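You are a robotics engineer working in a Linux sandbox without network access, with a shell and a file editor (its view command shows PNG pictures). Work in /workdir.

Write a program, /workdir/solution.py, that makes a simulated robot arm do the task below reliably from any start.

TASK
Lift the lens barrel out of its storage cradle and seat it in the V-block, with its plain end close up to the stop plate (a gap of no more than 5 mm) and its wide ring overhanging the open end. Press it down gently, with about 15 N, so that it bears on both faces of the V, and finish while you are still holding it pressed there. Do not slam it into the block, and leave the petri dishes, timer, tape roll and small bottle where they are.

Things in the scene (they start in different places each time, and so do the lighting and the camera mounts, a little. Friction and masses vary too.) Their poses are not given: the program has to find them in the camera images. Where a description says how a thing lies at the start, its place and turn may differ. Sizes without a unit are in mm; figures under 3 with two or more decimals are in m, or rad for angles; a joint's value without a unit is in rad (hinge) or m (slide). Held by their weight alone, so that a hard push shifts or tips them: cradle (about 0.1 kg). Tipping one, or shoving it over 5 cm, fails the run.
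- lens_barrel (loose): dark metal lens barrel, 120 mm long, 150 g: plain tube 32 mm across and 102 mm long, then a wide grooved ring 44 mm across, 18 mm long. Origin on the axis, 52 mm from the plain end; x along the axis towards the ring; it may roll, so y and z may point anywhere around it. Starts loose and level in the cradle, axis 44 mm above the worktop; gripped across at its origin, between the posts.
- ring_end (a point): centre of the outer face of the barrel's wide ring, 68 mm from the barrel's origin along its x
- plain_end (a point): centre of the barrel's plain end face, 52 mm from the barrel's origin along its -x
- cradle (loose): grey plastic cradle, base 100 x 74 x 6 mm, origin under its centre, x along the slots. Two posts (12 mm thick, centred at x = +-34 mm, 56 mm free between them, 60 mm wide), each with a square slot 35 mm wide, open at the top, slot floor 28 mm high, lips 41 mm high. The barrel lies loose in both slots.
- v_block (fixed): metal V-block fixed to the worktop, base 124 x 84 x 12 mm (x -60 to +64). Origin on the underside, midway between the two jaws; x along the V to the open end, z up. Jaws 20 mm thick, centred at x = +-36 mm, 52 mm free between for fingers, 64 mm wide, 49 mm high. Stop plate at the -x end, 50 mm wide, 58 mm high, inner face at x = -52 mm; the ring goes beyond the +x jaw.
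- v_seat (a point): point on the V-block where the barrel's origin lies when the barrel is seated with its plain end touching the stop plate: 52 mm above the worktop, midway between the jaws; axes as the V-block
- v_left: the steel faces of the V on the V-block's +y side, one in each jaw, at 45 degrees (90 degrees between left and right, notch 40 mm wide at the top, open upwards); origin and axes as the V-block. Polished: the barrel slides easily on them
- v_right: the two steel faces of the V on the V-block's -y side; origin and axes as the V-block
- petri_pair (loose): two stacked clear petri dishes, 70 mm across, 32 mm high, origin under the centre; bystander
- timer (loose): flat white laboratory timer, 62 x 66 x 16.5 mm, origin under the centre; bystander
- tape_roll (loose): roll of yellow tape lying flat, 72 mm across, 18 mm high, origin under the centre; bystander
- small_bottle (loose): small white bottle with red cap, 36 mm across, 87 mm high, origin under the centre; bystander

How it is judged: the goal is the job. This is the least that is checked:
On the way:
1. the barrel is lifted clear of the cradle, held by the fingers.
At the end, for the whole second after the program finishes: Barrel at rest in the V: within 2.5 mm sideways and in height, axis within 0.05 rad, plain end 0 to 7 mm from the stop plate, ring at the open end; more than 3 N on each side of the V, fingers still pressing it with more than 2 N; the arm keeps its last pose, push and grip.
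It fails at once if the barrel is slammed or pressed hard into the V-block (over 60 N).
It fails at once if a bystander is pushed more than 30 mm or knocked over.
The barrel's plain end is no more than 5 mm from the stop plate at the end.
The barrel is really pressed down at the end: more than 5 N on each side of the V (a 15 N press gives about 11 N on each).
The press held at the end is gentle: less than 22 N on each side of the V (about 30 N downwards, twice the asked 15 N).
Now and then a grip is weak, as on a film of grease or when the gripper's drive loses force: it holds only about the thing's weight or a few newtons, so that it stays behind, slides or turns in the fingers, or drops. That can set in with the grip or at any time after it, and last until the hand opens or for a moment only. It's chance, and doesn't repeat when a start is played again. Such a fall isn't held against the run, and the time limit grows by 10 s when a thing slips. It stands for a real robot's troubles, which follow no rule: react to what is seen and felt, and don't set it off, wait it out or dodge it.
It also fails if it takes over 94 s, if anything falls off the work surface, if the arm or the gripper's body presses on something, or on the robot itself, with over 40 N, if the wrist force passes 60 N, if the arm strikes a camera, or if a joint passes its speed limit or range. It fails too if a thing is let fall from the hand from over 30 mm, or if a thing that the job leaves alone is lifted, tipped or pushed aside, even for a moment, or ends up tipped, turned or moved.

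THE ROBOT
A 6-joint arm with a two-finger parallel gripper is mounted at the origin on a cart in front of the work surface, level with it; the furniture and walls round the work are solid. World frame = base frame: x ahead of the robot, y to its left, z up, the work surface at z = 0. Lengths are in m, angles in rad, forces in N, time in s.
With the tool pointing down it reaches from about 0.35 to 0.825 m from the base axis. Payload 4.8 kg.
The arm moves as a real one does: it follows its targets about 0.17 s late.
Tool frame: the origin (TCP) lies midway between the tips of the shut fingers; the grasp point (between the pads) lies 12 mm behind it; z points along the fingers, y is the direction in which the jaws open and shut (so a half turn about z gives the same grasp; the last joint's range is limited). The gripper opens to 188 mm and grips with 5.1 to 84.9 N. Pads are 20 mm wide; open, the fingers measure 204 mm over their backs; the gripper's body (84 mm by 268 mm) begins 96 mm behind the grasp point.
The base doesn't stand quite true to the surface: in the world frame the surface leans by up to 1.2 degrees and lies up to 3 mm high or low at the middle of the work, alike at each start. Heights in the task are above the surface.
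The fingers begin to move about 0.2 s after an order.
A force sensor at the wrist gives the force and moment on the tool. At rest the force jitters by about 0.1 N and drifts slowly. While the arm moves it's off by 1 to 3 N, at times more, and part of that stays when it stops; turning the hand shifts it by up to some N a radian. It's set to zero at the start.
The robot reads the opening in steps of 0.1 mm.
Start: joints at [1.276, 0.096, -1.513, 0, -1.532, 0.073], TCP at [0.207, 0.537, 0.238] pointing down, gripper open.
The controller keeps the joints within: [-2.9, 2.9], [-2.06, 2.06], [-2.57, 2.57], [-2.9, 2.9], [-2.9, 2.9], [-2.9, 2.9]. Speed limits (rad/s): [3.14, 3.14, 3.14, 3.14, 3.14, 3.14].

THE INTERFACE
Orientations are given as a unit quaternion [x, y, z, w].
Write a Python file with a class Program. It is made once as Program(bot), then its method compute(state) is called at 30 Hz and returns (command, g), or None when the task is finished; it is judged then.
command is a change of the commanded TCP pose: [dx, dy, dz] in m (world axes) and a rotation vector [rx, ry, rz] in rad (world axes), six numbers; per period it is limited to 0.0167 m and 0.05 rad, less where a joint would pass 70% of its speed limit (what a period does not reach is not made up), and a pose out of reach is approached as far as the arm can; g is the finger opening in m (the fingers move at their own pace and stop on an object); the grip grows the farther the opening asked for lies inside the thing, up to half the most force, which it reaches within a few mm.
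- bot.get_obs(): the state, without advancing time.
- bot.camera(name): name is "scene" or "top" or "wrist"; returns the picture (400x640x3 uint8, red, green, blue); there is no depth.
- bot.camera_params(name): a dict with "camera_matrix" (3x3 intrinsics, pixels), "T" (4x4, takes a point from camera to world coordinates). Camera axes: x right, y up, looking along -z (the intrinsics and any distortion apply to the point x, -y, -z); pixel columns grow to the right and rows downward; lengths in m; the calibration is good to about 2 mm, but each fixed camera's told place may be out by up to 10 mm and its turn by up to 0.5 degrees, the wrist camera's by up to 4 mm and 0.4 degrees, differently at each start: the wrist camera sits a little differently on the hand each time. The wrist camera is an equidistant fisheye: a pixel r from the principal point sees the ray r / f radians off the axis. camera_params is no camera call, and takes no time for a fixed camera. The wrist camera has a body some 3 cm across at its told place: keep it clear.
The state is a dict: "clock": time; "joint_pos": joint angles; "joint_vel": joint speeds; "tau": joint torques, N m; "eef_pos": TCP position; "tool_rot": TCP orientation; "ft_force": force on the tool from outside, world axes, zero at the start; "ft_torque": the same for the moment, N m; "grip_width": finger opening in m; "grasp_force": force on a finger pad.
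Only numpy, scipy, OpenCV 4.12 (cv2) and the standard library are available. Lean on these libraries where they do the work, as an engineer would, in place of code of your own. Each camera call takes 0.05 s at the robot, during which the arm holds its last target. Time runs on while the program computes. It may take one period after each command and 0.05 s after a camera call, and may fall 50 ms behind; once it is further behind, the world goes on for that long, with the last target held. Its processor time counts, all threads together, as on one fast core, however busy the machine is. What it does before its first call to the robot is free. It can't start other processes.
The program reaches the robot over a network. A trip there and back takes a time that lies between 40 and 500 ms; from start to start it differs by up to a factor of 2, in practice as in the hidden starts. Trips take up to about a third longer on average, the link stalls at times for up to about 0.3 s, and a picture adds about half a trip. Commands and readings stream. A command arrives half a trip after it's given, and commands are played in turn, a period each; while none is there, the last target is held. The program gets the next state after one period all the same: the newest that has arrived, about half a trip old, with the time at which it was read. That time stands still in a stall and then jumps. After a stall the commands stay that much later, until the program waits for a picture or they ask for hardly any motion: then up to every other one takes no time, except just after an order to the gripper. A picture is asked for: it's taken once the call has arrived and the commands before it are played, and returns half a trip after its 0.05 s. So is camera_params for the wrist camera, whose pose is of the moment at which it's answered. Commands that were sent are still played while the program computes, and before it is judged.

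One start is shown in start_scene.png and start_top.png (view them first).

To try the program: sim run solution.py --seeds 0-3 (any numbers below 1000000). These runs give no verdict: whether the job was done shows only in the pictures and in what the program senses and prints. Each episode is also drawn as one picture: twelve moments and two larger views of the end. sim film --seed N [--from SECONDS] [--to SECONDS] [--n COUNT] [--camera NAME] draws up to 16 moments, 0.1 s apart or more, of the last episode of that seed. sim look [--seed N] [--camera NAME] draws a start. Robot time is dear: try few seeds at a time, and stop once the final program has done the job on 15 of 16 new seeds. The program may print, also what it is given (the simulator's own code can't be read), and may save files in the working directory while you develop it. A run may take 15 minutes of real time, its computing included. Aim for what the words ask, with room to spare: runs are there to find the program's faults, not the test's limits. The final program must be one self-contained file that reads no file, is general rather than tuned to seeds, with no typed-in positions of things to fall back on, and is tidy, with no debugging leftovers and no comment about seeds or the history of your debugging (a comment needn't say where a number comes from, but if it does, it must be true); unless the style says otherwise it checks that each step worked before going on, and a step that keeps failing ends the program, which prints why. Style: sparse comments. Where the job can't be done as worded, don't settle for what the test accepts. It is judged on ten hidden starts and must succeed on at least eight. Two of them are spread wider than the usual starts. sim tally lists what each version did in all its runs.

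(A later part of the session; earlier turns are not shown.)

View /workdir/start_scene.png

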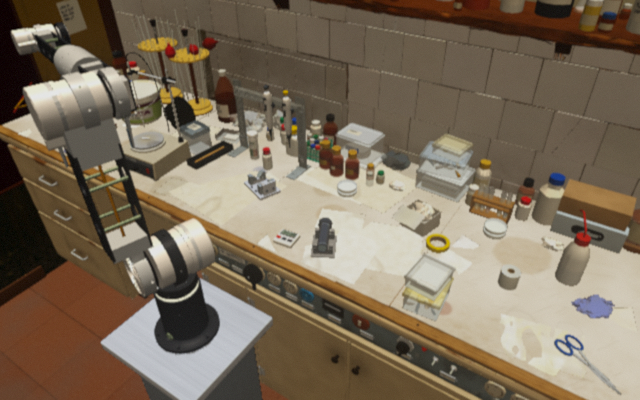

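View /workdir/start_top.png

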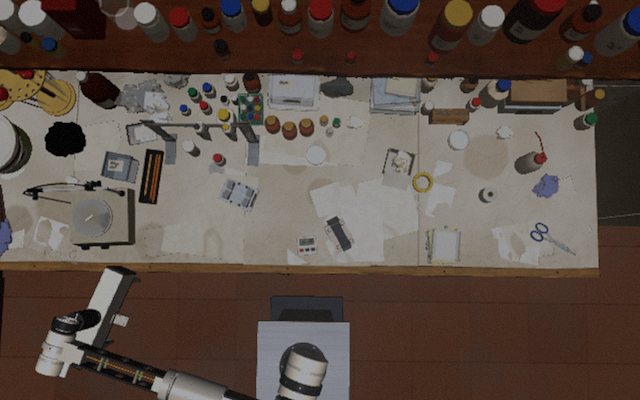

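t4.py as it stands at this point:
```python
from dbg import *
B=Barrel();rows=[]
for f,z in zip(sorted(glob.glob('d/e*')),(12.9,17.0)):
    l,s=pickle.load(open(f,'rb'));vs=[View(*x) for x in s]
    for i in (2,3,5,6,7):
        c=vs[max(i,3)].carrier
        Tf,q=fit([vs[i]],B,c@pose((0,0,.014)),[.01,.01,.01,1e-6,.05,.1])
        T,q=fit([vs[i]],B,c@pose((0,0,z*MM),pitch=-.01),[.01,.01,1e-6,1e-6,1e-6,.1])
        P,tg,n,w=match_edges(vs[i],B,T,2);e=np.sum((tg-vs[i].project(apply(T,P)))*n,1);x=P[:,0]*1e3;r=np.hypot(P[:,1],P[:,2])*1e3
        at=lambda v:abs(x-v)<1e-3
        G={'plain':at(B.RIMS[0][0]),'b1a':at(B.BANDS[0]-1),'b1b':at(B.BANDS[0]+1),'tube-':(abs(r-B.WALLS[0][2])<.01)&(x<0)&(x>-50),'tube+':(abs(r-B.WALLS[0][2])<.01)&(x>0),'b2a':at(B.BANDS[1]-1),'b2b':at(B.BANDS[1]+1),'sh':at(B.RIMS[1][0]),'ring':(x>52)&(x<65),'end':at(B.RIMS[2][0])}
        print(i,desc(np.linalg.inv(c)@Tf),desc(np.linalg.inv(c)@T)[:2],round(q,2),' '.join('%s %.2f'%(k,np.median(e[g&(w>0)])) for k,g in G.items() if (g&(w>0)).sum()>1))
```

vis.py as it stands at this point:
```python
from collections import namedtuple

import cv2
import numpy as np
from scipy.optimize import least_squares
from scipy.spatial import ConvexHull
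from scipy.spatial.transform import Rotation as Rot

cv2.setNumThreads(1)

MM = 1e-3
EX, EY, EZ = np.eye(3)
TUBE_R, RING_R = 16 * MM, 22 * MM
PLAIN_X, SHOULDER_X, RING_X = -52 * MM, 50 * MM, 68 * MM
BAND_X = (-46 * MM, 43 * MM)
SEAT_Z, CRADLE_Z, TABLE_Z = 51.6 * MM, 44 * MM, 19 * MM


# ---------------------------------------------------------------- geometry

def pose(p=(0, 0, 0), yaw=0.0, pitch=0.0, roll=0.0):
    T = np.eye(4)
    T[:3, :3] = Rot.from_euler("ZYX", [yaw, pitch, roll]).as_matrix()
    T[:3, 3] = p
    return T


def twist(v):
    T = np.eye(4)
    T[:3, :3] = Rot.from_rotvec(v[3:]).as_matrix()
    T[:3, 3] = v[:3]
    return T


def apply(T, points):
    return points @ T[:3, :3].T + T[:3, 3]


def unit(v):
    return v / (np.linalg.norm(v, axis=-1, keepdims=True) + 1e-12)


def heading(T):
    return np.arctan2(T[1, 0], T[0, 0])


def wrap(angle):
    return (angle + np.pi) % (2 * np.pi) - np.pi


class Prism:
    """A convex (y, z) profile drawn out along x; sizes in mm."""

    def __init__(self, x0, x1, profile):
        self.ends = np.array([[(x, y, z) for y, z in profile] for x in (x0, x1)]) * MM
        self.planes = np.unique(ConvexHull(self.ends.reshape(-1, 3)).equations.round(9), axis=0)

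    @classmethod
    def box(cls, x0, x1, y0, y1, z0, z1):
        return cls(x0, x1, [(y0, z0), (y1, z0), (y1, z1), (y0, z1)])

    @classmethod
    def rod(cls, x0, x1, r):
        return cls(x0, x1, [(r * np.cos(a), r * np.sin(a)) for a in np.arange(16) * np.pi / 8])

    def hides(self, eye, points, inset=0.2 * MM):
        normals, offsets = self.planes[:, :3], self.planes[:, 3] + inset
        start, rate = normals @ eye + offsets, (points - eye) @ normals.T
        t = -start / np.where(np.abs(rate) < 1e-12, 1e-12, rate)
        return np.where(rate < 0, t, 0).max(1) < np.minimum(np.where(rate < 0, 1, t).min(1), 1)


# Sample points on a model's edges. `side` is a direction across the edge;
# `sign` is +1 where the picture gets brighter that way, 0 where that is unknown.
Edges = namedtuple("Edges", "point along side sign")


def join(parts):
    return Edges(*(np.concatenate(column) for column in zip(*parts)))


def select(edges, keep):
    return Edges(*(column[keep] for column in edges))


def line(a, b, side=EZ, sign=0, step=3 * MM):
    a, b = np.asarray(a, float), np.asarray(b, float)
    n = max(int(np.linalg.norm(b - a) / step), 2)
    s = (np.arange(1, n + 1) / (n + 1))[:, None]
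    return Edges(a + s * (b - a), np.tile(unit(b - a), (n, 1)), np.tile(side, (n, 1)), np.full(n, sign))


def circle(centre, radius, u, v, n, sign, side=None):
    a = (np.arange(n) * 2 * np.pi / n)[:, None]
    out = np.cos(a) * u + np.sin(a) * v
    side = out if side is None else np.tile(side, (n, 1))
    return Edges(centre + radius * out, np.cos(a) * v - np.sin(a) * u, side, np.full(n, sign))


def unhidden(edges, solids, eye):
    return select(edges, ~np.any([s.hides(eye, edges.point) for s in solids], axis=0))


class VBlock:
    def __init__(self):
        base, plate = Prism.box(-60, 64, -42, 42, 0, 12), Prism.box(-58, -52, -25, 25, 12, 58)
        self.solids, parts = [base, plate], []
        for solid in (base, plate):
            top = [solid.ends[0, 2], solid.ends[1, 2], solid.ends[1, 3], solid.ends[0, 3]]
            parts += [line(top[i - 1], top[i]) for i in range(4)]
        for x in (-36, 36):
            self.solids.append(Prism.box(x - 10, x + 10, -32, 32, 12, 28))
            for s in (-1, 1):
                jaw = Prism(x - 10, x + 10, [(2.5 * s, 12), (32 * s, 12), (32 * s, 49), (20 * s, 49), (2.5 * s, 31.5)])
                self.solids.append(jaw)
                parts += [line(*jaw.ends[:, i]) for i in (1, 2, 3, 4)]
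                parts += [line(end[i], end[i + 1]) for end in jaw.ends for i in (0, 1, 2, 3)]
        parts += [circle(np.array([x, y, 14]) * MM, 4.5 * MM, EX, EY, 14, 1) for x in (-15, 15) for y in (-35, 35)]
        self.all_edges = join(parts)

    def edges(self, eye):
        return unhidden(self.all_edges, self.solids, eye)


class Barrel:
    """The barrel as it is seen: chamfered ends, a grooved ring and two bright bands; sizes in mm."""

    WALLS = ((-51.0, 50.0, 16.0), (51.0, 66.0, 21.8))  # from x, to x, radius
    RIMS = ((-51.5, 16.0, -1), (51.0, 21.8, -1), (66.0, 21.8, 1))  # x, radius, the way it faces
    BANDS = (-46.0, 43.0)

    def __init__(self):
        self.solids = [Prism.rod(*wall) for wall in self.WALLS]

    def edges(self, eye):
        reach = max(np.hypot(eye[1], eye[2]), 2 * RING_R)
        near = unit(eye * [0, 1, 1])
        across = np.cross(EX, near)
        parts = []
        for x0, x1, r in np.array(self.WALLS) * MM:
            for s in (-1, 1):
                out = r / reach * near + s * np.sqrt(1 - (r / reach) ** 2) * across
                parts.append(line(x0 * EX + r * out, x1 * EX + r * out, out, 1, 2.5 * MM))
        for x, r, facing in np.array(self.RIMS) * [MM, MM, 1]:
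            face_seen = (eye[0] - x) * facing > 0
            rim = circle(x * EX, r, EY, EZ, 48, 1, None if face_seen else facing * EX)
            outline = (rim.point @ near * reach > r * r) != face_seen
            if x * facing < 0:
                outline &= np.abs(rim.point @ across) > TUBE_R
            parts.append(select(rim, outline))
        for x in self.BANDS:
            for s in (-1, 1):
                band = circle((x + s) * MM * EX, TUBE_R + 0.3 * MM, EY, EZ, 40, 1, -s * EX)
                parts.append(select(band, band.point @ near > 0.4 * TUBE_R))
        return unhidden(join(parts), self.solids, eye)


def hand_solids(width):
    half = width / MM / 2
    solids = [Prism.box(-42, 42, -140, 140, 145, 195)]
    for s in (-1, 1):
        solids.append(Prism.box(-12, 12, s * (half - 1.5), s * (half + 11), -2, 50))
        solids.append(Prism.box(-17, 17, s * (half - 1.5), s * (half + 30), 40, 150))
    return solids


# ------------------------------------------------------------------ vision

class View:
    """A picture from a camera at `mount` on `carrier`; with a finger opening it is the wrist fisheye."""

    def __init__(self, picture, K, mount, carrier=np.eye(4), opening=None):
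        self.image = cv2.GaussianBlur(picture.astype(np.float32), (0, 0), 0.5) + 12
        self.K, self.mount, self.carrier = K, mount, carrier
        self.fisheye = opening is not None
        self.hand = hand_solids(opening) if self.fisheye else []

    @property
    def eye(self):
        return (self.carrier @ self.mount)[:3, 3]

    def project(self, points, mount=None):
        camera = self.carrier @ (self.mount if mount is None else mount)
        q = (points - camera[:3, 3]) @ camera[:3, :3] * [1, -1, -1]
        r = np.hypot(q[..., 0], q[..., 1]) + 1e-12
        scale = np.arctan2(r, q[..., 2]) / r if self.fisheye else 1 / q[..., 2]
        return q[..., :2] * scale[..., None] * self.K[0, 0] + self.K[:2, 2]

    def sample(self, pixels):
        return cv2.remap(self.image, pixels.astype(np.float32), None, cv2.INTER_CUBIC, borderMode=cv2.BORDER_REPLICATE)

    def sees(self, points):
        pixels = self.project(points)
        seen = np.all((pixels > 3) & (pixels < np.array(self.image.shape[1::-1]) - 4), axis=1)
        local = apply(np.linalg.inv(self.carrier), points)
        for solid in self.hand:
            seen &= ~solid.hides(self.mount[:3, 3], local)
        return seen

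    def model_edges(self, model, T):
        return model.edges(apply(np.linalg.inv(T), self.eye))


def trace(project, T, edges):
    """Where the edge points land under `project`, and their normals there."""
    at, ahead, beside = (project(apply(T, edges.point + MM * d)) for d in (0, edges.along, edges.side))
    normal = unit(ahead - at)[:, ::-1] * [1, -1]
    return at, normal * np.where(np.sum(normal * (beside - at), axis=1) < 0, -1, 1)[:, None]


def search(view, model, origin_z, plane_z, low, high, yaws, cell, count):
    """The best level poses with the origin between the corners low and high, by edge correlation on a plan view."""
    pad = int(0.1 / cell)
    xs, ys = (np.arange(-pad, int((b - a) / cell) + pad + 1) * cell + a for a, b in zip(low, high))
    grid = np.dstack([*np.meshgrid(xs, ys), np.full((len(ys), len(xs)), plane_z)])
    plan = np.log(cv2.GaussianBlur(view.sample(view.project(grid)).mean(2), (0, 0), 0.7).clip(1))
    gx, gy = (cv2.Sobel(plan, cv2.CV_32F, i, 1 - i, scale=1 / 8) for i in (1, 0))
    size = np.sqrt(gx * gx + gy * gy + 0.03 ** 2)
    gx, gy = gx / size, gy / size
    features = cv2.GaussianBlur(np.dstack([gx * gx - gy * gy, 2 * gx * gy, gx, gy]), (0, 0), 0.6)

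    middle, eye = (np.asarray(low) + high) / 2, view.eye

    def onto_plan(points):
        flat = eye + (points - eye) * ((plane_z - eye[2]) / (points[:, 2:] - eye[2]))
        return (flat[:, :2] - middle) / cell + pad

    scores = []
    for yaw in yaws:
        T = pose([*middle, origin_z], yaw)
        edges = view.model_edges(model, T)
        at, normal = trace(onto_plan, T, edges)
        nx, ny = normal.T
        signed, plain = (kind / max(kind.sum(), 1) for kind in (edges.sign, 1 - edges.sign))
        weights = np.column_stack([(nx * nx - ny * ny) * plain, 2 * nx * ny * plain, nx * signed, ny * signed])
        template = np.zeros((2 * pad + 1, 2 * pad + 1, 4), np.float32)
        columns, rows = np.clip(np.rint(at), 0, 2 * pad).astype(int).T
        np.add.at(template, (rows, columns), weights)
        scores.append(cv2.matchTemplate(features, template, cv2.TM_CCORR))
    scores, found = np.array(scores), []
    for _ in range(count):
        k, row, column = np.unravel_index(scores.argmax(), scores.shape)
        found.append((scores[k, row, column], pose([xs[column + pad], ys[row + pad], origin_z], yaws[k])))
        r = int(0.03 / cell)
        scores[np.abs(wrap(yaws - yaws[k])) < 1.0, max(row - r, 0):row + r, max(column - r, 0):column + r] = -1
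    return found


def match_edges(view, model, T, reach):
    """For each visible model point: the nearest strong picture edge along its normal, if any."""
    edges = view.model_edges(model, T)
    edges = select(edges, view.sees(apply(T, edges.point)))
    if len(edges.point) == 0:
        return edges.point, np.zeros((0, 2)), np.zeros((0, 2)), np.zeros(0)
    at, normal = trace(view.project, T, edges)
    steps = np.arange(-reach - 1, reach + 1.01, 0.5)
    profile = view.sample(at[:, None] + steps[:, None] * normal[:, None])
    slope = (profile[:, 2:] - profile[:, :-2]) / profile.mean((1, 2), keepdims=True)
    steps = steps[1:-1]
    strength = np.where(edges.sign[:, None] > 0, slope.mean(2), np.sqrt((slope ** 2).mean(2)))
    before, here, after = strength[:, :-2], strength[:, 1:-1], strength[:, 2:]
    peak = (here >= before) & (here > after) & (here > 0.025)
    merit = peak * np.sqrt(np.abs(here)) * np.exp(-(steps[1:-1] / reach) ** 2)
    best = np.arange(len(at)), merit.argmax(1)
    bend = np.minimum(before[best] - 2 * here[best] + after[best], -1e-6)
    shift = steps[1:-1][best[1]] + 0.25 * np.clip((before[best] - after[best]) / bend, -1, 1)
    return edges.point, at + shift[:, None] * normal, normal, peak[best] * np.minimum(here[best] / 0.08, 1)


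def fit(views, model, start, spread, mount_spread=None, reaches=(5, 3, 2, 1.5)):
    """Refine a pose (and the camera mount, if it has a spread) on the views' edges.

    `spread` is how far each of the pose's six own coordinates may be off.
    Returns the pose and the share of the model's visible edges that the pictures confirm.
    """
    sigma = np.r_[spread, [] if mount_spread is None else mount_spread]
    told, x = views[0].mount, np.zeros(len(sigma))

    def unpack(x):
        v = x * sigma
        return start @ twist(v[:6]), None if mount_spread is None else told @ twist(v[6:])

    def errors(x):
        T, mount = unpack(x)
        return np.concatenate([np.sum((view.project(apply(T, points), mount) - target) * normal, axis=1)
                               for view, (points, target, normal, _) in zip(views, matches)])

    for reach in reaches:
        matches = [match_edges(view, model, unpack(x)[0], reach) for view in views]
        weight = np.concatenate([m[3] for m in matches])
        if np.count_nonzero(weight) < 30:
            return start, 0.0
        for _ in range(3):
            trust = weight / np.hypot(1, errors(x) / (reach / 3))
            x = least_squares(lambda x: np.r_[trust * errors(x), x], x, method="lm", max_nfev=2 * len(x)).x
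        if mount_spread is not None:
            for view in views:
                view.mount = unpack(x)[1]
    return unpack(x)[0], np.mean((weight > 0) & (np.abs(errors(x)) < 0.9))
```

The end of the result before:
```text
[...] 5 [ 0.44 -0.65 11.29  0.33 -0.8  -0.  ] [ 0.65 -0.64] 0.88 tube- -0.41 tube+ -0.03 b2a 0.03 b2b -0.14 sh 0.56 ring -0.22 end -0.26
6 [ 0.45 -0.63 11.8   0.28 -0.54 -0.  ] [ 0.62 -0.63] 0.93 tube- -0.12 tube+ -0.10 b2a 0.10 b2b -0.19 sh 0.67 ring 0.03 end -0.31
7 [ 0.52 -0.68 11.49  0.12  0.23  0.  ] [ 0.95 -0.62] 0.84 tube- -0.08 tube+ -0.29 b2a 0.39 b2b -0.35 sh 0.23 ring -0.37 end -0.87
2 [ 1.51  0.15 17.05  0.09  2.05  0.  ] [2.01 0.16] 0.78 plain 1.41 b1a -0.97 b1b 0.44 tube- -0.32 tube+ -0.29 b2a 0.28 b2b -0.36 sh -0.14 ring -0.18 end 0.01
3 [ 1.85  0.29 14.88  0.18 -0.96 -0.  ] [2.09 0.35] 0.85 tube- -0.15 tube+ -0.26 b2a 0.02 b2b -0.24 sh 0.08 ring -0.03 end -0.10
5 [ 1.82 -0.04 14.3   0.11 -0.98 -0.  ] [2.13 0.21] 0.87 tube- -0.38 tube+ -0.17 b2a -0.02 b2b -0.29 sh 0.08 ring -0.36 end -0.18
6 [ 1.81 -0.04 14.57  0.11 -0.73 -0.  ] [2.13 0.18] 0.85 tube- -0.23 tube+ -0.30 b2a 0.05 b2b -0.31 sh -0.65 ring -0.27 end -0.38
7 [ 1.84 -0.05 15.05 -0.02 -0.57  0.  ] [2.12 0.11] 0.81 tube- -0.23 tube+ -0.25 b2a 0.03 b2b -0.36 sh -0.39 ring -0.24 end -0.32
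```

```bash
cd /workdir; python3 - <<'E'
s=open('vis.py').read()
s=s.replace("((-51.0, 50.0, 16.0), (51.0, 66.0, 21.8))","((-51.5, 50.0, 15.85), (51.3, 66.6, 21.7))").replace("((-51.5, 16.0, -1), (51.0, 21.8, -1), (66.0, 21.8, 1))","((-52.0, 15.85, -1), (51.3, 21.7, -1), (66.6, 21.7, 1))").replace("(-46.0, 43.0)","(-46.0, 44.0)")
open('vis.py','w').write(s)
E
python3 t4.py
```

```text
2 [-0.52 -0.19 12.91  0.04  1.44  0.  ] [-0.31 -0.2 ] 0.85 plain 0.66 b1a -0.24 b1b -0.01 tube- 0.08 tube+ 0.05 b2a 0.07 b2b -0.16 sh 1.79 ring -0.46 end 0.40
3 [-0.16 -0.44 12.74  0.3  -1.14 -0.  ] [-0.28 -0.45] 0.81 tube- -0.00 tube+ 0.06 b2a -0.12 b2b 0.00 sh 0.67 ring 0.07 end 0.21
5 [-0.16 -0.59 12.57  0.3  -1.11 -0.  ] [-0.23 -0.6 ] 0.91 tube- -0.21 tube+ 0.18 b2a -0.13 b2b 0.05 sh 0.52 ring -0.06 end 0.22
6 [-0.13 -0.58 13.38  0.32 -0.79 -0.  ] [-0.25 -0.6 ] 0.91 tube- -0.00 tube+ 0.20 b2a -0.09 b2b 0.01 sh 0.61 ring 0.26 end 0.09
7 [-0.09 -0.64 12.91  0.12 -0.04 -0.  ] [-0.01 -0.64] 0.89 tube- 0.09 tube+ -0.00 b2a 0.28 b2b -0.26 sh 0.42 ring -0.18 end -0.30
2 [ 1.16  0.17 16.79  0.07  0.12  0.  ] [1.28 0.19] 0.93 plain 0.30 b1a -0.15 b1b -0.26 tube- -0.11 tube+ -0.08 b2a -0.07 b2b -0.02 sh 1.28 ring -0.07 end 0.17
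3 [ 1.26  0.4  16.34  0.22 -1.17 -0.  ] [1.25 0.41] 0.88 tube- -0.04 tube+ -0.05 b2a -0.25 b2b 0.07 sh 0.46 ring 0.03 end 0.24
5 [ 1.24  0.02 15.81  0.18 -1.23 -0.  ] [1.29 0.11] 0.91 tube- -0.34 tube+ 0.06 b2a -0.26 b2b -0.03 sh -0.02 ring -0.20 end 0.17
6 [ 1.18 -0.02 15.76  0.22 -1.11 -0.  ] [1.27 0.09] 0.84 tube- -0.24 tube+ -0.05 b2a -0.17 b2b -0.12 sh 0.76 ring -0.10 end 0.07
7 [ 1.2  -0.01 16.25  0.03 -0.93 -0.  ] [1.25 0.06] 0.88 tube- -0.11 tube+ -0.02 b2a -0.18 b2b -0.12 sh 0.65 ring -0.12 end 0.09
```

```bash
cd /workdir; cat > ctl.py <<'E'


def search_in_hand(view, model, flip):
    """Likely poses of a barrel that has slid or turned between the pads, relative to the hand."""
    grey = np.log(cv2.GaussianBlur(view.image.mean(2), (0, 0), 1.2))
    gradient = np.dstack([cv2.Sobel(grey, cv2.CV_32F, i, 1 - i, scale=1 / 8) for i in (1, 0)])
    gradient /= np.sqrt(np.sum(gradient ** 2, axis=2, keepdims=True) + 0.02 ** 2)
    shifts = np.array([(x, 0, z) for x in range(-40, 41, 2) for z in range(-24, 31, 6)]) * MM
    found = []
    for pitch in np.radians(np.arange(-96, 97, 8)):
        held = pose(GRIP_DEPTH * EZ, flip, pitch)
        T = view.carrier @ held
        edges = view.model_edges(model, T)
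        edges = select(edges, view.sees(apply(T, edges.point)))
        normal = trace(view.project, T, edges)[1]
        pixels = view.project(apply(T, edges.point) + (shifts @ view.carrier[:3, :3].T)[:, None])
        under = cv2.remap(gradient, pixels.astype(np.float32), None, cv2.INTER_LINEAR)
        score = np.sum(under * normal, axis=(1, 2)) / (len(normal) + 20)
        found.append((score.max(), pose(shifts[score.argmax()]) @ held))
    return [held for _, held in sorted(found, key=lambda f: -f[0])[:5]]


# ----------------------------------------------------------------- control

class Setback(Exception):
    """A step went wrong; the barrel is put down and taken up afresh."""


def coordinates(T):
    """Position and angles of a hand pose, its yaw on the branch that the last joint can follow."""
    c = np.r_[T[:3, 3], Rot.from_matrix(T[:3, :3]).as_euler("ZYX")]
    bearing = np.arctan2(c[1], c[0])
    c[3] = bearing + wrap(c[3] - bearing)
    return c


def wrist_turn(T, flip):
    return abs(wrap(heading(T) + flip - np.arctan2(T[1, 3], T[0, 3])))


def pitch_of(T):
    """How far the x axis points below the horizontal."""
    return -np.arcsin(np.clip(T[2, 0], -1, 1))


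def raised(T, height):
    return pose(height * EZ) @ T


class Program:
    """The hand frame has its origin at the TCP, z up along the fingers and x towards the wrist camera."""

    def __init__(self, bot):
        self.bot = bot
        self.block_model, self.barrel_model = VBlock(), Barrel()
        self.state = self.target = self.K = self.mount = None
        self.block = None  # pose of the V-block
        self.barrel = None  # where the barrel is thought to lie
        self.rest = None  # where the barrel can be put down
        self.held = None  # pose of the barrel in the hand
        self.flip = 0.0  # pi when the barrel is gripped with its ring away from the camera
        self.opening = OPEN
        self.zero = np.zeros(6)
        self.steps = self.run()

    def compute(self, state):
        self.state = state
        if self.target is None:
            self.target = self.hand
        command = next(self.steps, None)
        return None if command is None else (command, self.opening)

    def run(self):
        try:
            yield from self.survey()
        except Setback as why:
            print(f"Giving up: {why}.")
            return
        for attempt in range(ATTEMPTS):
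            try:
                if attempt:
                    yield from self.let_go()
                yield from self.find_barrel()
                yield from self.pick()
                yield from self.carry()
                yield from self.touch_stop()
                yield from self.press()
                yield from self.confirm()
                return
            except Setback as why:
                print(f"Setback at {self.state['clock']:.1f} s: {why}.")
        print(f"Giving up: the barrel is not seated after {ATTEMPTS} attempts.")

    # sensing

    @property
    def hand(self):
        tool = twist(np.r_[self.state["eef_pos"], Rot.from_quat(self.state["tool_rot"]).as_rotvec()])
        return tool @ pose(roll=np.pi)

    @property
    def wrench(self):
        return np.r_[self.state["ft_force"], self.state["ft_torque"]] - self.zero

    @property
    def gripping(self):
        return abs(self.state["grip_width"] - 2 * TUBE_R) < 3.5 * MM and self.state["grasp_force"] > 0.2

    def in_block(self, T):
        return np.linalg.inv(self.block) @ T

    def look(self):
        yield from self.wait(14)
        for _ in range(3):
            picture = self.bot.camera("wrist")
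            self.state = self.bot.get_obs()
            if np.abs(self.state["joint_vel"]).max() < 0.02:
                break
            yield from self.wait(6)
        return View(picture, self.K, self.mount, self.hand, self.state["grip_width"])

    def look_from_top(self):
        params = self.bot.camera_params("top")
        return View(self.bot.camera("top"), params["camera_matrix"], params["T"])

    def feel(self):
        """The mean wrench once the arm has played all its commands."""
        yield from self.wait(10)
        self.bot.camera_params("wrist")  # answers only after the commands sent so far
        readings = []
        for _ in range(4):
            yield from self.wait(1)
            readings.append(self.wrench)
        return np.mean(readings, axis=0)

    def tare(self):
        self.zero = self.zero + (yield from self.feel())

    def measure_held(self):
        """Update `held` from a picture; returns whether the barrel still sits squarely in the fingers."""
        view = yield from self.look()
        self.check_grip()

        def refine(held):
            return fit([view], self.barrel_model, view.carrier @ held, HELD_SPREAD)

        T, quality = refine(self.held)
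        if quality < 0.75:
            others = [refine(held) for held in search_in_hand(view, self.barrel_model, self.flip)]
            T, quality = max([(T, quality)] + others, key=lambda f: f[1])
        if quality < MIN_QUALITY:
            return False
        held = np.linalg.inv(view.carrier) @ T
        x, z = held[[0, 2], 3]
        self.held = pose((x, 0, z), self.flip, np.arctan2(-held[2, 0], held[0, 0] * np.cos(self.flip)))
        return abs(x) < 7 * MM and 7 * MM < z < 24 * MM and abs(pitch_of(held)) < 0.055

    def check_grip(self):
        if self.held is not None and not self.gripping:
            self.barrel, self.held = self.hand @ self.held, None
            raise Setback("the barrel left the fingers")

    # motion

    def wait(self, periods):
        for _ in range(periods):
            yield np.zeros(6)

    def step_to(self, T):
        turn = Rot.from_matrix(T[:3, :3] @ self.target[:3, :3].T).as_rotvec()
        command, self.target = np.r_[T[:3, 3] - self.target[:3, 3], turn], T
        return command

    def move(self, T, speed=0.35, guarded=True):
        """A smooth move with the given top speed, broken off on a collision or a lost barrel."""
        start = coordinates(self.target)
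        way = coordinates(T) - start
        duration = np.pi / 2 * max(np.linalg.norm(way[:3]) / speed, np.linalg.norm(way[3:]) / 1.3, 0.2)
        for share in (1 - np.cos(np.linspace(0, np.pi, int(duration * RATE) + 1)[1:])) / 2:
            self.check_grip()
            if guarded and np.linalg.norm(self.wrench[:3]) > BUMP:
                yield from self.move(raised(self.hand, 10 * MM), 0.15, guarded=False)
                raise Setback("the hand ran into something")
            c = start + share * way
            yield self.step_to(pose(c[:3], *c[3:]))

    def probe(self, direction, distance, force, lead, speed):
        """Advance until `force` resists; returns whether it did within `distance`.

        The target never runs more than `lead` ahead of the last reading, which bounds the force whatever the delay.
        """
        start, deadline = self.target[:3, 3] @ direction, self.state["clock"] + 3 + distance / min(lead, speed)
        while self.state["clock"] < deadline:
            self.check_grip()
            if -self.wrench[:3] @ direction > force:
                return True
            asked, reached = (T[:3, 3] @ direction - start for T in (self.target, self.hand))
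            if reached > distance - 0.5 * MM:
                break
            advance = np.clip(min(reached + lead, distance + MM) - asked, 0, speed / RATE)
            yield self.step_to(pose(advance * direction) @ self.target)
        return False

    def hand_for(self, barrel, held):
        c = coordinates(barrel @ np.linalg.inv(held))
        T = pose((0, 0, 0), c[3], np.clip(c[4], -MAX_TILT, MAX_TILT))
        return pose(barrel[:3, 3] - T[:3, :3] @ held[:3, 3]) @ T

    def seat(self, gap, height=0.0):
        return self.block @ pose((gap, 0, SEAT_Z + height))

    def surface_z(self, T):
        return self.block[2, 3] - (T[:2, 3] - self.block[:2, 3]) @ self.block[:2, 2] / 2

    # the job

    def survey(self):
        """Find both parts from above, then measure the V-block and the camera mount from two hand turns."""
        params = self.bot.camera_params("wrist")
        self.K, self.mount = params["camera_matrix"], np.linalg.inv(self.hand) @ params["T"]
        top = self.look_from_top()
        self.barrel = search(top, self.barrel_model, CRADLE_Z, CRADLE_Z, *WORK_AREA, ALL_YAWS, 3 * MM, 1)[0]
        for guess in search(top, self.block_model, 0, 25 * MM, *WORK_AREA, ALL_YAWS[ALL_YAWS < np.pi], 3 * MM, 3):
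            yield from self.move(guess @ pose((-0.035, 0, VIEW_Z)))
            first = yield from self.look()
            self.target = self.hand  # the first target is not exactly the starting pose
            yaws = heading(guess) + np.radians(np.r_[-15:16:3, 165:196:3])
            near = search(first, self.block_model, 0, 25 * MM, guess[:2, 3] - 0.04, guess[:2, 3] + 0.04, yaws, 2 * MM, 2)
            block, quality = max((fit([first], self.block_model, T, BLOCK_SPREAD) for T in near), key=lambda f: f[1])
            if quality < MIN_QUALITY:
                continue
            yield from self.move(pose(block[:3, 3], heading(guess) - np.pi / 2) @ pose((-0.05, 0, VIEW_Z)))
            second = yield from self.look()
            block, quality = fit([first, second], self.block_model, block, BLOCK_SPREAD, MOUNT_SPREAD, (8, 5, 3, 2, 1.5))
            if quality > MIN_QUALITY:
                self.block, self.mount = block, first.mount
                return
        raise Setback("the V-block was not found")

    def spot_barrel(self, view, around, radius):
        low, high = around[:2, 3] - radius, around[:2, 3] + radius
        heights = self.surface_z(around) + np.array([TABLE_Z, CRADLE_Z])
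        guesses = [T for z in heights for T in search(view, self.barrel_model, z, z, low, high, ALL_YAWS, 2.5 * MM, 2)]
        return max((fit([view], self.barrel_model, T, BARREL_SPREAD) for T in guesses), key=lambda f: f[1])

    def choose_flip(self):
        self.flip = min((0.0, np.pi), key=lambda f: max(wrist_turn(T, f) for T in (self.barrel, self.block)) + 0.4 * f)

    def view_barrel(self, height):
        self.choose_flip()
        yield from self.move(pose((*self.barrel[:2, 3], height), heading(self.barrel) + self.flip) @ pose((-0.035, 0, 0)))
        return (yield from self.look())

    def find_barrel(self):
        for _ in range(3):
            view = yield from self.view_barrel(VIEW_Z)
            barrel, quality = self.spot_barrel(view, self.barrel, 0.04)
            if quality > MIN_QUALITY:
                self.barrel = barrel
                return
            view = yield from self.view_barrel(OVERVIEW_Z)
            barrel, quality = self.spot_barrel(view, self.barrel, 0.22)
            if quality > MIN_QUALITY:
                self.barrel = barrel
        raise Setback("the barrel was not found")

    def pick(self):
        self.choose_flip()
        held = pose(GRIP_DEPTH * EZ, self.flip)
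        grasp = self.hand_for(pose(self.barrel[:3, 3], heading(self.barrel)), held)
        yield from self.move(raised(grasp, 0.05))
        yield from self.move(grasp, 0.1)
        yield from self.wait(6)
        self.opening = SHUT
        yield from self.wait(16)
        yield from self.feel()
        if not self.gripping:
            raise Setback("the fingers did not close on the tube")
        self.held, self.rest = held, self.barrel
        yield from self.move(raised(grasp, 0.035), 0.1)
        if not (yield from self.measure_held()):
            raise Setback("the barrel slipped as it was lifted")

    def carry(self):
        above = self.hand_for(self.seat(ENTRY_GAP), pose(self.held[:3, 3], self.flip))
        height = max(self.target[2, 3], CARRY_Z + max(self.surface_z(T) for T in (above, self.target)))
        yield from self.move(raised(self.target, height - self.target[2, 3]), 0.15)
        yield from self.move(raised(above, height - above[2, 3]))
        self.rest = self.seat(7 * MM)
        if not (yield from self.measure_held()):
            raise Setback("the barrel slipped on the way")
        yield from self.move(self.hand_for(self.seat(ENTRY_GAP, HOVER), pose(self.held[:3, 3], self.flip)), 0.06)

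    def touch_stop(self):
        """Just above the V, feel for the stop plate and draw back to the final gap."""
        axis = self.block[:3, 0]
        yield from self.tare()
        if not (yield from self.probe(-axis, ENTRY_GAP + 3 * MM, 1.5, 1.8 * MM, 3 * MM)):
            raise Setback("the stop plate was not felt")
        yield from self.feel()
        touch = self.hand[:3, 3] @ axis
        for _ in range(4):
            short = FINAL_GAP - (self.hand[:3, 3] @ axis - touch)
            if abs(short) < 0.7 * MM:
                return
            base = max(self.target[:3, 3] @ axis, self.hand[:3, 3] @ axis) if short > 0 else self.target[:3, 3] @ axis
            yield from self.move(pose((base + short - self.target[:3, 3] @ axis) * axis) @ self.target, 0.02, guarded=False)
            yield from self.feel()
        raise Setback("the barrel did not come away from the stop plate")

    def load(self):
        """Force on the barrel in the V-block's axes, and where along the barrel it bears."""
        wrench = yield from self.feel()
        force = wrench[:3]
        moment = wrench[3:] + np.cross(apply(self.hand, SENSOR_Z * EZ) - (self.hand @ self.held)[:3, 3], force)
        force, moment = force @ self.block[:3, :3], moment @ self.block[:3, :3]
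        return force, -moment[1] / max(force[2], 1.0)

    def press(self):
        """The joints stick and slip, so the force is built up from below in small steps."""
        self.zero = self.zero + self.wrench
        if not (yield from self.probe(-EZ, HOVER + 5 * MM, 3.0, 1.6 * MM, 4 * MM)):
            raise Setback("the V was not felt")
        contact = self.hand[2, 3]
        for _ in range(12):
            (_, sideways, down), _ = yield from self.load()
            if self.hand[2, 3] < contact - 3 * MM:
                raise Setback("the fingers slid down the barrel")
            centre = np.clip(sideways / STIFFNESS, -0.6 * MM, 0.6 * MM) if abs(sideways) > max(2, 0.25 * down) else 0
            if down > PRESS + 5:
                sink = -1.5 * MM
            elif down < PRESS - 1.5:
                sink = np.clip(0.7 * (PRESS - down) / STIFFNESS, 0.3 * MM, 1.0 * MM)
            elif centre:
                sink = 0
            else:
                return
            yield from self.move(pose(centre * self.block[:3, 1] - sink * EZ) @ self.target, guarded=False)
        raise Setback("the pressing force did not settle")

    def confirm(self):
        square = yield from self.measure_held()
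        gap, _, height = self.in_block(self.hand @ self.held)[:3, 3]
        (_, sideways, down), centre = yield from self.load()
        if not square or not -MM < gap < 4.5 * MM or abs(height - SEAT_Z) > 4 * MM or abs(centre) > 36 * MM:
            raise Setback("the barrel is not properly seated")
        if not (self.gripping and PRESS - 3 < down < PRESS + 7 and down - abs(sideways) > 8.5):
            raise Setback("the press did not hold")
        print(f"Seated: gap {gap / MM:.1f} mm, pressing {down:.1f} N down and {sideways:.1f} N sideways.")

    def let_go(self):
        """Put the barrel down if it is still in the fingers, open them and rise."""
        if self.held is not None and self.gripping:
            if (self.hand @ self.held)[2, 3] > self.rest[2, 3] + 4 * MM:
                place = self.hand_for(self.rest, self.held)
                yield from self.move(raised(place, 0.03), 0.2)
                yield from self.move(raised(place, 0.008), 0.05)
                yield from self.tare()
                yield from self.probe(-EZ, 0.012, 6.0, 3 * MM, 0.01)
            self.barrel = self.hand @ self.held
        self.held, self.opening = None, OPEN
        yield from self.wait(20)
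        yield from self.move(raised(self.target, max(VIEW_Z - self.target[2, 3], 0)), 0.2, guarded=False)
        self.zero = np.zeros(6)
E
python3 - <<'E'
s=open('vis.py').read()
a=s.index("TUBE_R, RING_R =");b=s.index("\n\n# -------")
s=s[:a]+'''TUBE_R, RING_R = 16 * MM, 22 * MM
SEAT_Z, CRADLE_Z, TABLE_Z = 51.6 * MM, 44 * MM, 19 * MM  # height of the barrel's axis where it can lie
WORK_AREA = (0.36, -0.5), (0.80, 0.5)
ALL_YAWS = np.radians(np.arange(0, 360, 7.5))

# How far a first guess may be off: x, y, z and the turns about them.
BLOCK_SPREAD = (0.01, 0.01, 0.01, 0.02, 0.02, 0.1)
BARREL_SPREAD = (0.01, 0.01, 0.01, 1e-6, 0.05, 0.1)
HELD_SPREAD = (0.01, 0.001, 0.01, 1e-6, 0.1, 0.01)
MOUNT_SPREAD = (0.0025,) * 3 + (0.004,) * 3
MIN_QUALITY = 0.6

RATE = 30
ATTEMPTS = 6
OPEN, SHUT = 56 * MM, 24 * MM
GRIP_DEPTH = 14 * MM  # barrel axis behind the fingertips
SENSOR_Z = 0.236  # force sensor behind the fingertips
CARRY_Z, VIEW_Z, OVERVIEW_Z = 0.09, 0.11, 0.2
MAX_TILT = 0.7
ENTRY_GAP, FINAL_GAP, HOVER = 4.5 * MM, 2 * MM, 4.5 * MM
PRESS, BUMP = 15.0, 14.0
STIFFNESS = 5500.0  # N/m, of the arm against the V-block
'''+s[b:]
s=s.replace("found.append((scores[k, row, column], pose([xs[column + pad], ys[row + pad], origin_z], yaws[k])))","found.append(pose([xs[column + pad], ys[row + pad], origin_z], yaws[k]))")
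open('vis.py','w').write(s)
E
cat vis.py ctl.py > solution.py
cat > harness.py <<'E'


import pickle, time, functools
np.set_printoptions(precision=2,suppress=True,linewidth=200)
def desc(T): return np.r_[T[:3,3]*1000,np.degrees(Rot.from_matrix(T[:3,:3]).as_euler('ZYX'))].round(1)
_fit=fit; FITS=[]
def fit(*a,**k):
    r=_fit(*a,**k); FITS.append(round(float(r[1]),2)); return r
Base=Program
class Program(Base):
    def __init__(s,bot):
        s.log=[];s.shots=[];s.phase='';s.t0=0;s.out=[]
        super().__init__(bot)
    def P(s,*a):
        print('  %5.1f'%s.state['clock'],*a,FITS if FITS else '');FITS.clear()
    def save(s):
        if s.block is not None: pickle.dump((s.log,s.shots,s.block),open('d/r%d_%d.pkl'%(round(s.block[0,3]*100),round(s.block[1,3]*100)),'wb'))
    def inject(s,r): return r
    def compute(s,st):
        r=super().compute(st)
        s.log.append((dict(st),s.target.copy(),s.opening,s.phase))
        if r is None or st['clock']>93 and len(s.log)%60==0: s.save()
        return r if r is None else s.inject(r)
    def look(s):
        v=yield from super().look()
        s.shots.append((np.clip(v.image-12,0,255).astype('u1'),v.K,v.mount,v.carrier,s.state['grip_width'],s.phase,s.state['clock']));return v
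    def measure_held(s):
        r=yield from super().measure_held(); s.P('held',desc(s.held),r,'grip %.1f %.1f'%(s.state['grip_width']*1e3,s.state['grasp_force'])); return r
    def probe(s,*a):
        r=yield from super().probe(*a)
        s.P('probe',r,desc(s.in_block(s.hand@s.held)) if s.held is not None else desc(s.hand)); return r
    def load(s):
        r=yield from super().load(); s.last='F %s cop %.0f at %s'%(r[0],r[1]*1e3,desc(s.in_block(s.hand@s.held))); s.out.append(round(float(r[0][2]),1)); return r
def wrapit(name,info):
    def f(s,*a):
        s.phase=name;s.t0=s.state['clock']
        try: r=yield from getattr(Base,name)(s,*a)
        except Setback: s.P(name,'failed',s.out);s.out=[];s.save();raise
        if info: s.P(name,info(s))
        return r
    setattr(Program,name,f)
wrapit('survey',lambda s:desc(s.block));wrapit('find_barrel',lambda s:desc(s.barrel));wrapit('pick',None);wrapit('carry',None)
wrapit('touch_stop',lambda s:desc(s.in_block(s.hand@s.held)));wrapit('press',lambda s:s.out);wrapit('confirm',lambda s:s.last);wrapit('let_go',lambda s:'')
E
cat solution.py harness.py > dev.py; sim run dev.py --seeds 3-6
```

```text
seed 3: stopped at 114.01 s: out of time (114.01 s, 3.68 s of it while the program computed)
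  peaks (forces smoothed over 0.04 s; joint_speed as a share of its limit): {'wrist_N': 12.8, 'joint_speed': 0.43}
  printed:
        8.7 survey [597.1  89.8   6.1 110.4   0.3   0.1] [0.87, 0.75, 0.85]
       10.7 find_barrel [ 508.5 -104.9   46.5   10.5    2.2    0.1] [0.66, 0.45, 0.99, 0.46]
       15.2 held [ 0.2  0.  13.9  0.  -1.3  0. ] True grip 31.3 42.4 [0.87]
       18.8 held [ 0.4  0.  14.2  0.  -1.6  0. ] True grip 31.3 42.4 [0.89]
       22.7 probe True [ 1.2  0.4 55.4 -0.  -1.6 -0. ] 
       27.0 touch_stop [ 2.4  0.3 56.1 -0.  -1.6 -0.1] 
       29.7 probe True [ 1.9  0.2 51.5 -0.  -1.6 -0.1] 
       32.6 press failed [6.9, 6.8, 6.9] 
    Setback at 32.6 s: the fingers slid down the barrel.
       33.9 let_go  
       35.1 find_barrel [595.8  93.2  57.2 110.3   3.   -0.1] [0.67, 0.59, 0.92, 0.68]
       39.7 held [ 0.6  0.  13.9  0.  -0.3  0. ] True grip 31.3 42.4 [0.92]
       41.3 held [ 0.6  0.  14.1  0.  -0.2  0. ] True grip 31.3 42.4 [0.89]
       45.8 probe True [ 1.3 -0.4 56.   0.  -0.2 -0.1] 
       51.0 touch_stop failed [] 
    Setback at 51.0 s: the barrel did not come away from the stop plate.
       55.0 probe True [ 6.8  0.2 51.2 -0.1  0.  -0.1] 
       56.2 let_go  
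       57.5 find_barrel [594.9  96.   56.8 110.3   3.1  -0.1] [0.65, 0.57, 0.96, 0.64]
       62.1 held [ 0.6  0.  14.3  0.  -0.2  0. ] True grip 31.3 42.4 [0.94]
       63.7 held [ 0.7  0.  14.5  0.  -0.1  0. ] True grip 31.3 42.4 [0.91]
       67.9 probe True [ 1.3 -0.4 56.   0.  -0.2 -0.1] 
       73.3 touch_stop failed [] 
    Setback at 73.3 s: the barrel did not come away from the stop plate.
       77.3 probe True [ 6.9  0.2 51.3 -0.1  0.  -0.1] 
       78.5 let_go  
       79.9 find_barrel [594.9  96.   56.9 110.2   3.2  -0.1] [0.66, 0.6, 0.95, 0.64]
       84.6 held [ 0.2  0.  13.3  0.   0.2  0. ] True grip 31.3 42.4 [0.96]
       86.2 held [ 0.1  0.  13.   0.   0.1  0. ] True grip 31.3 42.4 [0.9]
       90.6 probe True [ 1.3 -0.4 56.   0.1  0.1 -0.1] 
       93.7 touch_stop [ 3.8 -0.9 56.  -0.   0.1 -0.1] 
       96.9 probe True [ 5.1  0.2 50.9 -0.   0.1 -0.1] 
      100.1 press [8.0, 10.1, 14.2] 
      101.0 held [ 0.1  0.  12.9  0.  -0.9  0. ] True grip 31.3 42.4 [0.88]
      101.8 confirm failed [8.0, 10.1, 14.2, 14.2] 
    Setback at 101.8 s: the barrel is not properly seated.
      103.1 let_go  
      104.4 find_barrel [595.2  94.4  57.  110.1   3.   -0.1] [0.66, 0.53, 0.91, 0.67]
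      109.0 held [ 0.5  0.  13.3  0.  -0.5  0. ] True grip 31.3 42.4 [0.92]
      110.5 held [ 0.5  0.  13.3  0.  -0.5  0. ] True grip 31.3 42.4 [0.9]
seed 4: ran (64.5 s, 2.12 s of it while the program computed)
  peaks (forces smoothed over 0.04 s; joint_speed as a share of its limit): {'wrist_N': 13.04, 'joint_speed': 0.45}
  printed:
        8.5 survey [433.  198.8  -1.2  94.7  -0.   -2.1] [0.74, 0.64, 0.8]
       11.8 find_barrel [ 471.7 -224.9   41.3   18.2    1.9    0.1] [0.61, 0.24, 0.95, 0.57]
       16.9 held [ 0.6  0.  12.9  0.  -1.6  0. ] True grip 31.3 42.4 [0.86]
       20.3 held [ 0.7  0.  14.   0.  -1.3  0. ] True grip 31.3 42.4 [0.86]
       25.2 probe True [ 0.9  0.  56.1 -0.2 -1.4  2.1] 
       31.5 touch_stop failed [] 
    Setback at 31.5 s: the barrel did not come away from the stop plate.
       36.2 probe True [ 6.8 -0.8 51.3 -0.2 -0.   2.1] 
       37.4 let_go  
       39.1 find_barrel [431.3 203.9  48.7  94.4   3.4  -0.1] [0.68, 0.51, 0.97, 0.61]
       44.1 held [ 1.3  0.  15.8  0.  -0.   0. ] True grip 31.2 42.4 [0.91]
       46.0 held [ 1.3  0.  16.   0.   0.1  0. ] True grip 31.2 42.4 [0.91]
       51.4 probe True [ 0.9  0.6 56.   0.1  0.   2.1] 
       53.8 touch_stop [ 2.1  0.5 55.8 -0.1  0.1  2.2] 
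       56.9 probe True [ 2.6 -0.5 52.  -0.1  0.1  2.1] 
       60.3 press [12.0, 12.1, 15.1] 
       61.6 held [ 1.3  0.  16.3  0.  -0.   0. ] True grip 31.2 42.5 [0.88]
    Seated: gap 2.6 mm, pressing 15.1 N down and -0.0 N sideways.
       62.7 confirm F [ 0.13 -0.01 15.07] cop 5 at [ 2.6 -0.6 52.1 -0.1 -0.   2.1] 
seed 5: stopped at 114.01 s: out of time (114.01 s, 3.77 s of it while the program computed)
  peaks (forces smoothed over 0.04 s; joint_speed as a share of its limit): {'wrist_N': 10.16, 'joint_speed': 0.44}
  printed:
        9.2 survey [626.  197.4   4.   80.5   0.   -1.6] [0.8, 0.7, 0.83]
       12.9 find_barrel [ 457.5 -300.    42.4  -38.4    2.1   -0. ] [0.65, 0.58, 0.9, 0.58]
       17.9 held [ 0.1  0.  12.8  0.  -1.   0. ] True grip 31.3 42.4 [0.9]
       21.9 held [ 0.2  0.  13.2  0.  -1.   0. ] True grip 31.3 42.4 [0.88]
       26.4 probe True [ 0.7 -0.1 56.1 -0.1 -1.   1.6] 
       30.0 touch_stop [ 2.8 -0.5 56.3 -0.2 -1.   1.5] 
       33.9 probe True [ 4.1 -0.2 50.4 -0.  -1.   1.5] 
       38.8 press failed [7.5, 7.5, 7.3, -0.3] 
    Setback at 38.8 s: the fingers slid down the barrel.
       40.0 let_go  
       41.6 find_barrel [625.9 200.7  54.3  80.4   2.8  -0.1] [0.7, 0.49, 0.93, 0.59]
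       46.7 held [ 1.2  0.  14.7  0.  -0.5  0. ] True grip 31.3 42.4 [0.93]
       48.5 held [ 1.2  0.  14.4  0.  -0.6  0. ] True grip 31.3 42.4 [0.91]
       53.8 probe True [ 0.7  0.8 56.1  0.1 -0.7  1.6] 
       59.8 touch_stop failed [] 
    Setback at 59.8 s: the barrel did not come away from the stop plate.
       64.8 probe True [ 6.8 -0.3 50.6 -0.1 -0.   1.5] 
       66.1 let_go  
       67.5 find_barrel [625.8 203.6  54.3  80.5   2.9  -0.1] [0.68, 0.52, 0.91, 0.6]
       72.5 held [ 0.9  0.  14.8  0.  -0.2  0. ] True grip 31.3 42.4 [0.92]
       74.4 held [ 0.9  0.  14.6  0.  -0.2  0. ] True grip 31.3 42.4 [0.93]
       79.7 probe True [ 0.6  0.8 56.1  0.1 -0.3  1.6] 
       85.9 touch_stop failed [] 
    Setback at 85.9 s: the barrel did not come away from the stop plate.
       90.9 probe True [ 6.7 -0.3 51.1 -0.1  0.   1.5] 
       92.1 let_go  
       93.6 find_barrel [626.8 204.   54.5  80.5   3.   -0.1] [0.65, 0.45, 0.91, 0.63]
       98.7 pick failed [] 
    Setback at 98.7 s: the barrel left the fingers.
       99.8 let_go  
      101.3 find_barrel [625.8 202.3  54.7  80.4   3.1  -0.1] [0.89, 0.5, 0.89, 0.6]
      106.6 held [ 0.8  0.  14.7  0.  -0.3  0. ] True grip 31.3 42.4 [0.9]
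      108.5 held [ 0.8  0.  14.9  0.  -0.3  0. ] True grip 31.3 42.4 [0.94]
      113.7 probe True [ 0.7  0.8 56.1 -0.  -0.3  1.6] 
seed 6: stopped at 94.01 s: out of time (94.01 s, 3.07 s of it while the program computed)
  peaks (forces smoothed over 0.04 s; joint_speed as a share of its limit): {'wrist_N': 9.94, 'joint_speed': 0.45}
  printed:
        7.4 survey [474.2 289.4   5.6  84.9  -0.4  -0.9] [0.9, 0.76, 0.89]
       10.7 find_barrel [ 559.8 -200.1   48.4   14.     2.1   -0. ] [0.73, 0.55, 0.96, 0.63]
       15.3 held [-0.6  0.  12.3  0.  -1.4  0. ] True grip 31.3 42.4 [0.91]
       18.8 held [-0.6  0.  12.7  0.  -1.3  0. ] True grip 31.3 42.4 [0.92]
       23.6 probe True [ 1.2 -0.4 56.9  0.  -1.4  0.8] 
       28.9 touch_stop failed [] 
    Setback at 28.9 s: the barrel did not come away from the stop plate.
       33.6 probe True [ 7.3 -0.3 50.5 -0.   0.   0.9] 
       34.7 let_go  
       36.1 find_barrel [474.3 295.6  56.6  84.8   3.2   0.1] [0.67, 0.49, 0.95, 0.6]
       40.7 held [ 0.4  0.  13.8  0.  -0.4  0. ] True grip 31.3 42.4 [0.89]
       42.3 held [ 0.5  0.  13.9  0.  -0.4  0. ] True grip 31.3 42.4 [0.92]
       47.3 probe True [ 1.3  0.1 56.8  0.  -0.5  0.8] 
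       52.6 touch_stop failed [] 
    Setback at 52.6 s: the barrel did not come away from the stop plate.
       57.2 probe True [ 7.3 -0.3 51.3 -0.   0.   0.9] 
       58.4 let_go  
       59.7 find_barrel [475.7 296.4  56.4  84.8   3.    0.1] [0.73, 0.58, 0.94, 0.64]
       64.2 held [ 0.1  0.  14.9  0.   0.1  0. ] True grip 31.3 42.4 [0.92]
       65.8 held [ 0.2  0.  15.1  0.   0.2  0. ] True grip 31.3 42.4 [0.9]
       71.2 probe True [ 1.3 -0.  56.9  0.   0.   0.8] 
       76.5 touch_stop failed [] 
    Setback at 76.5 s: the barrel did not come away from the stop plate.
       80.7 probe True [ 7.3 -0.2 52.  -0.1 -0.   0.9] 
       81.9 let_go  
       83.2 find_barrel [475.6 296.7  56.7  84.7   2.8   0.1] [0.69, 0.56, 0.96, 0.64]
       87.7 held [-0.6  0.  14.7  0.   0.3  0. ] True grip 31.3 42.4 [0.91]
       89.3 held [-0.6  0.  14.5  0.   0.3  0. ] True grip 31.3 42.4 [0.9]
       93.8 probe True [ 1.2 -0.7 57.  -0.2  0.1  0.8] 
seed 3 drawn, picture: /workdir/pics/film_9_3.png
seed 4 drawn, picture: /workdir/pics/film_9_4.png
seed 5 drawn, picture: /workdir/pics/film_9_5.png
seed 6 drawn, picture: /workdir/pics/film_9_6.png
4 run
```

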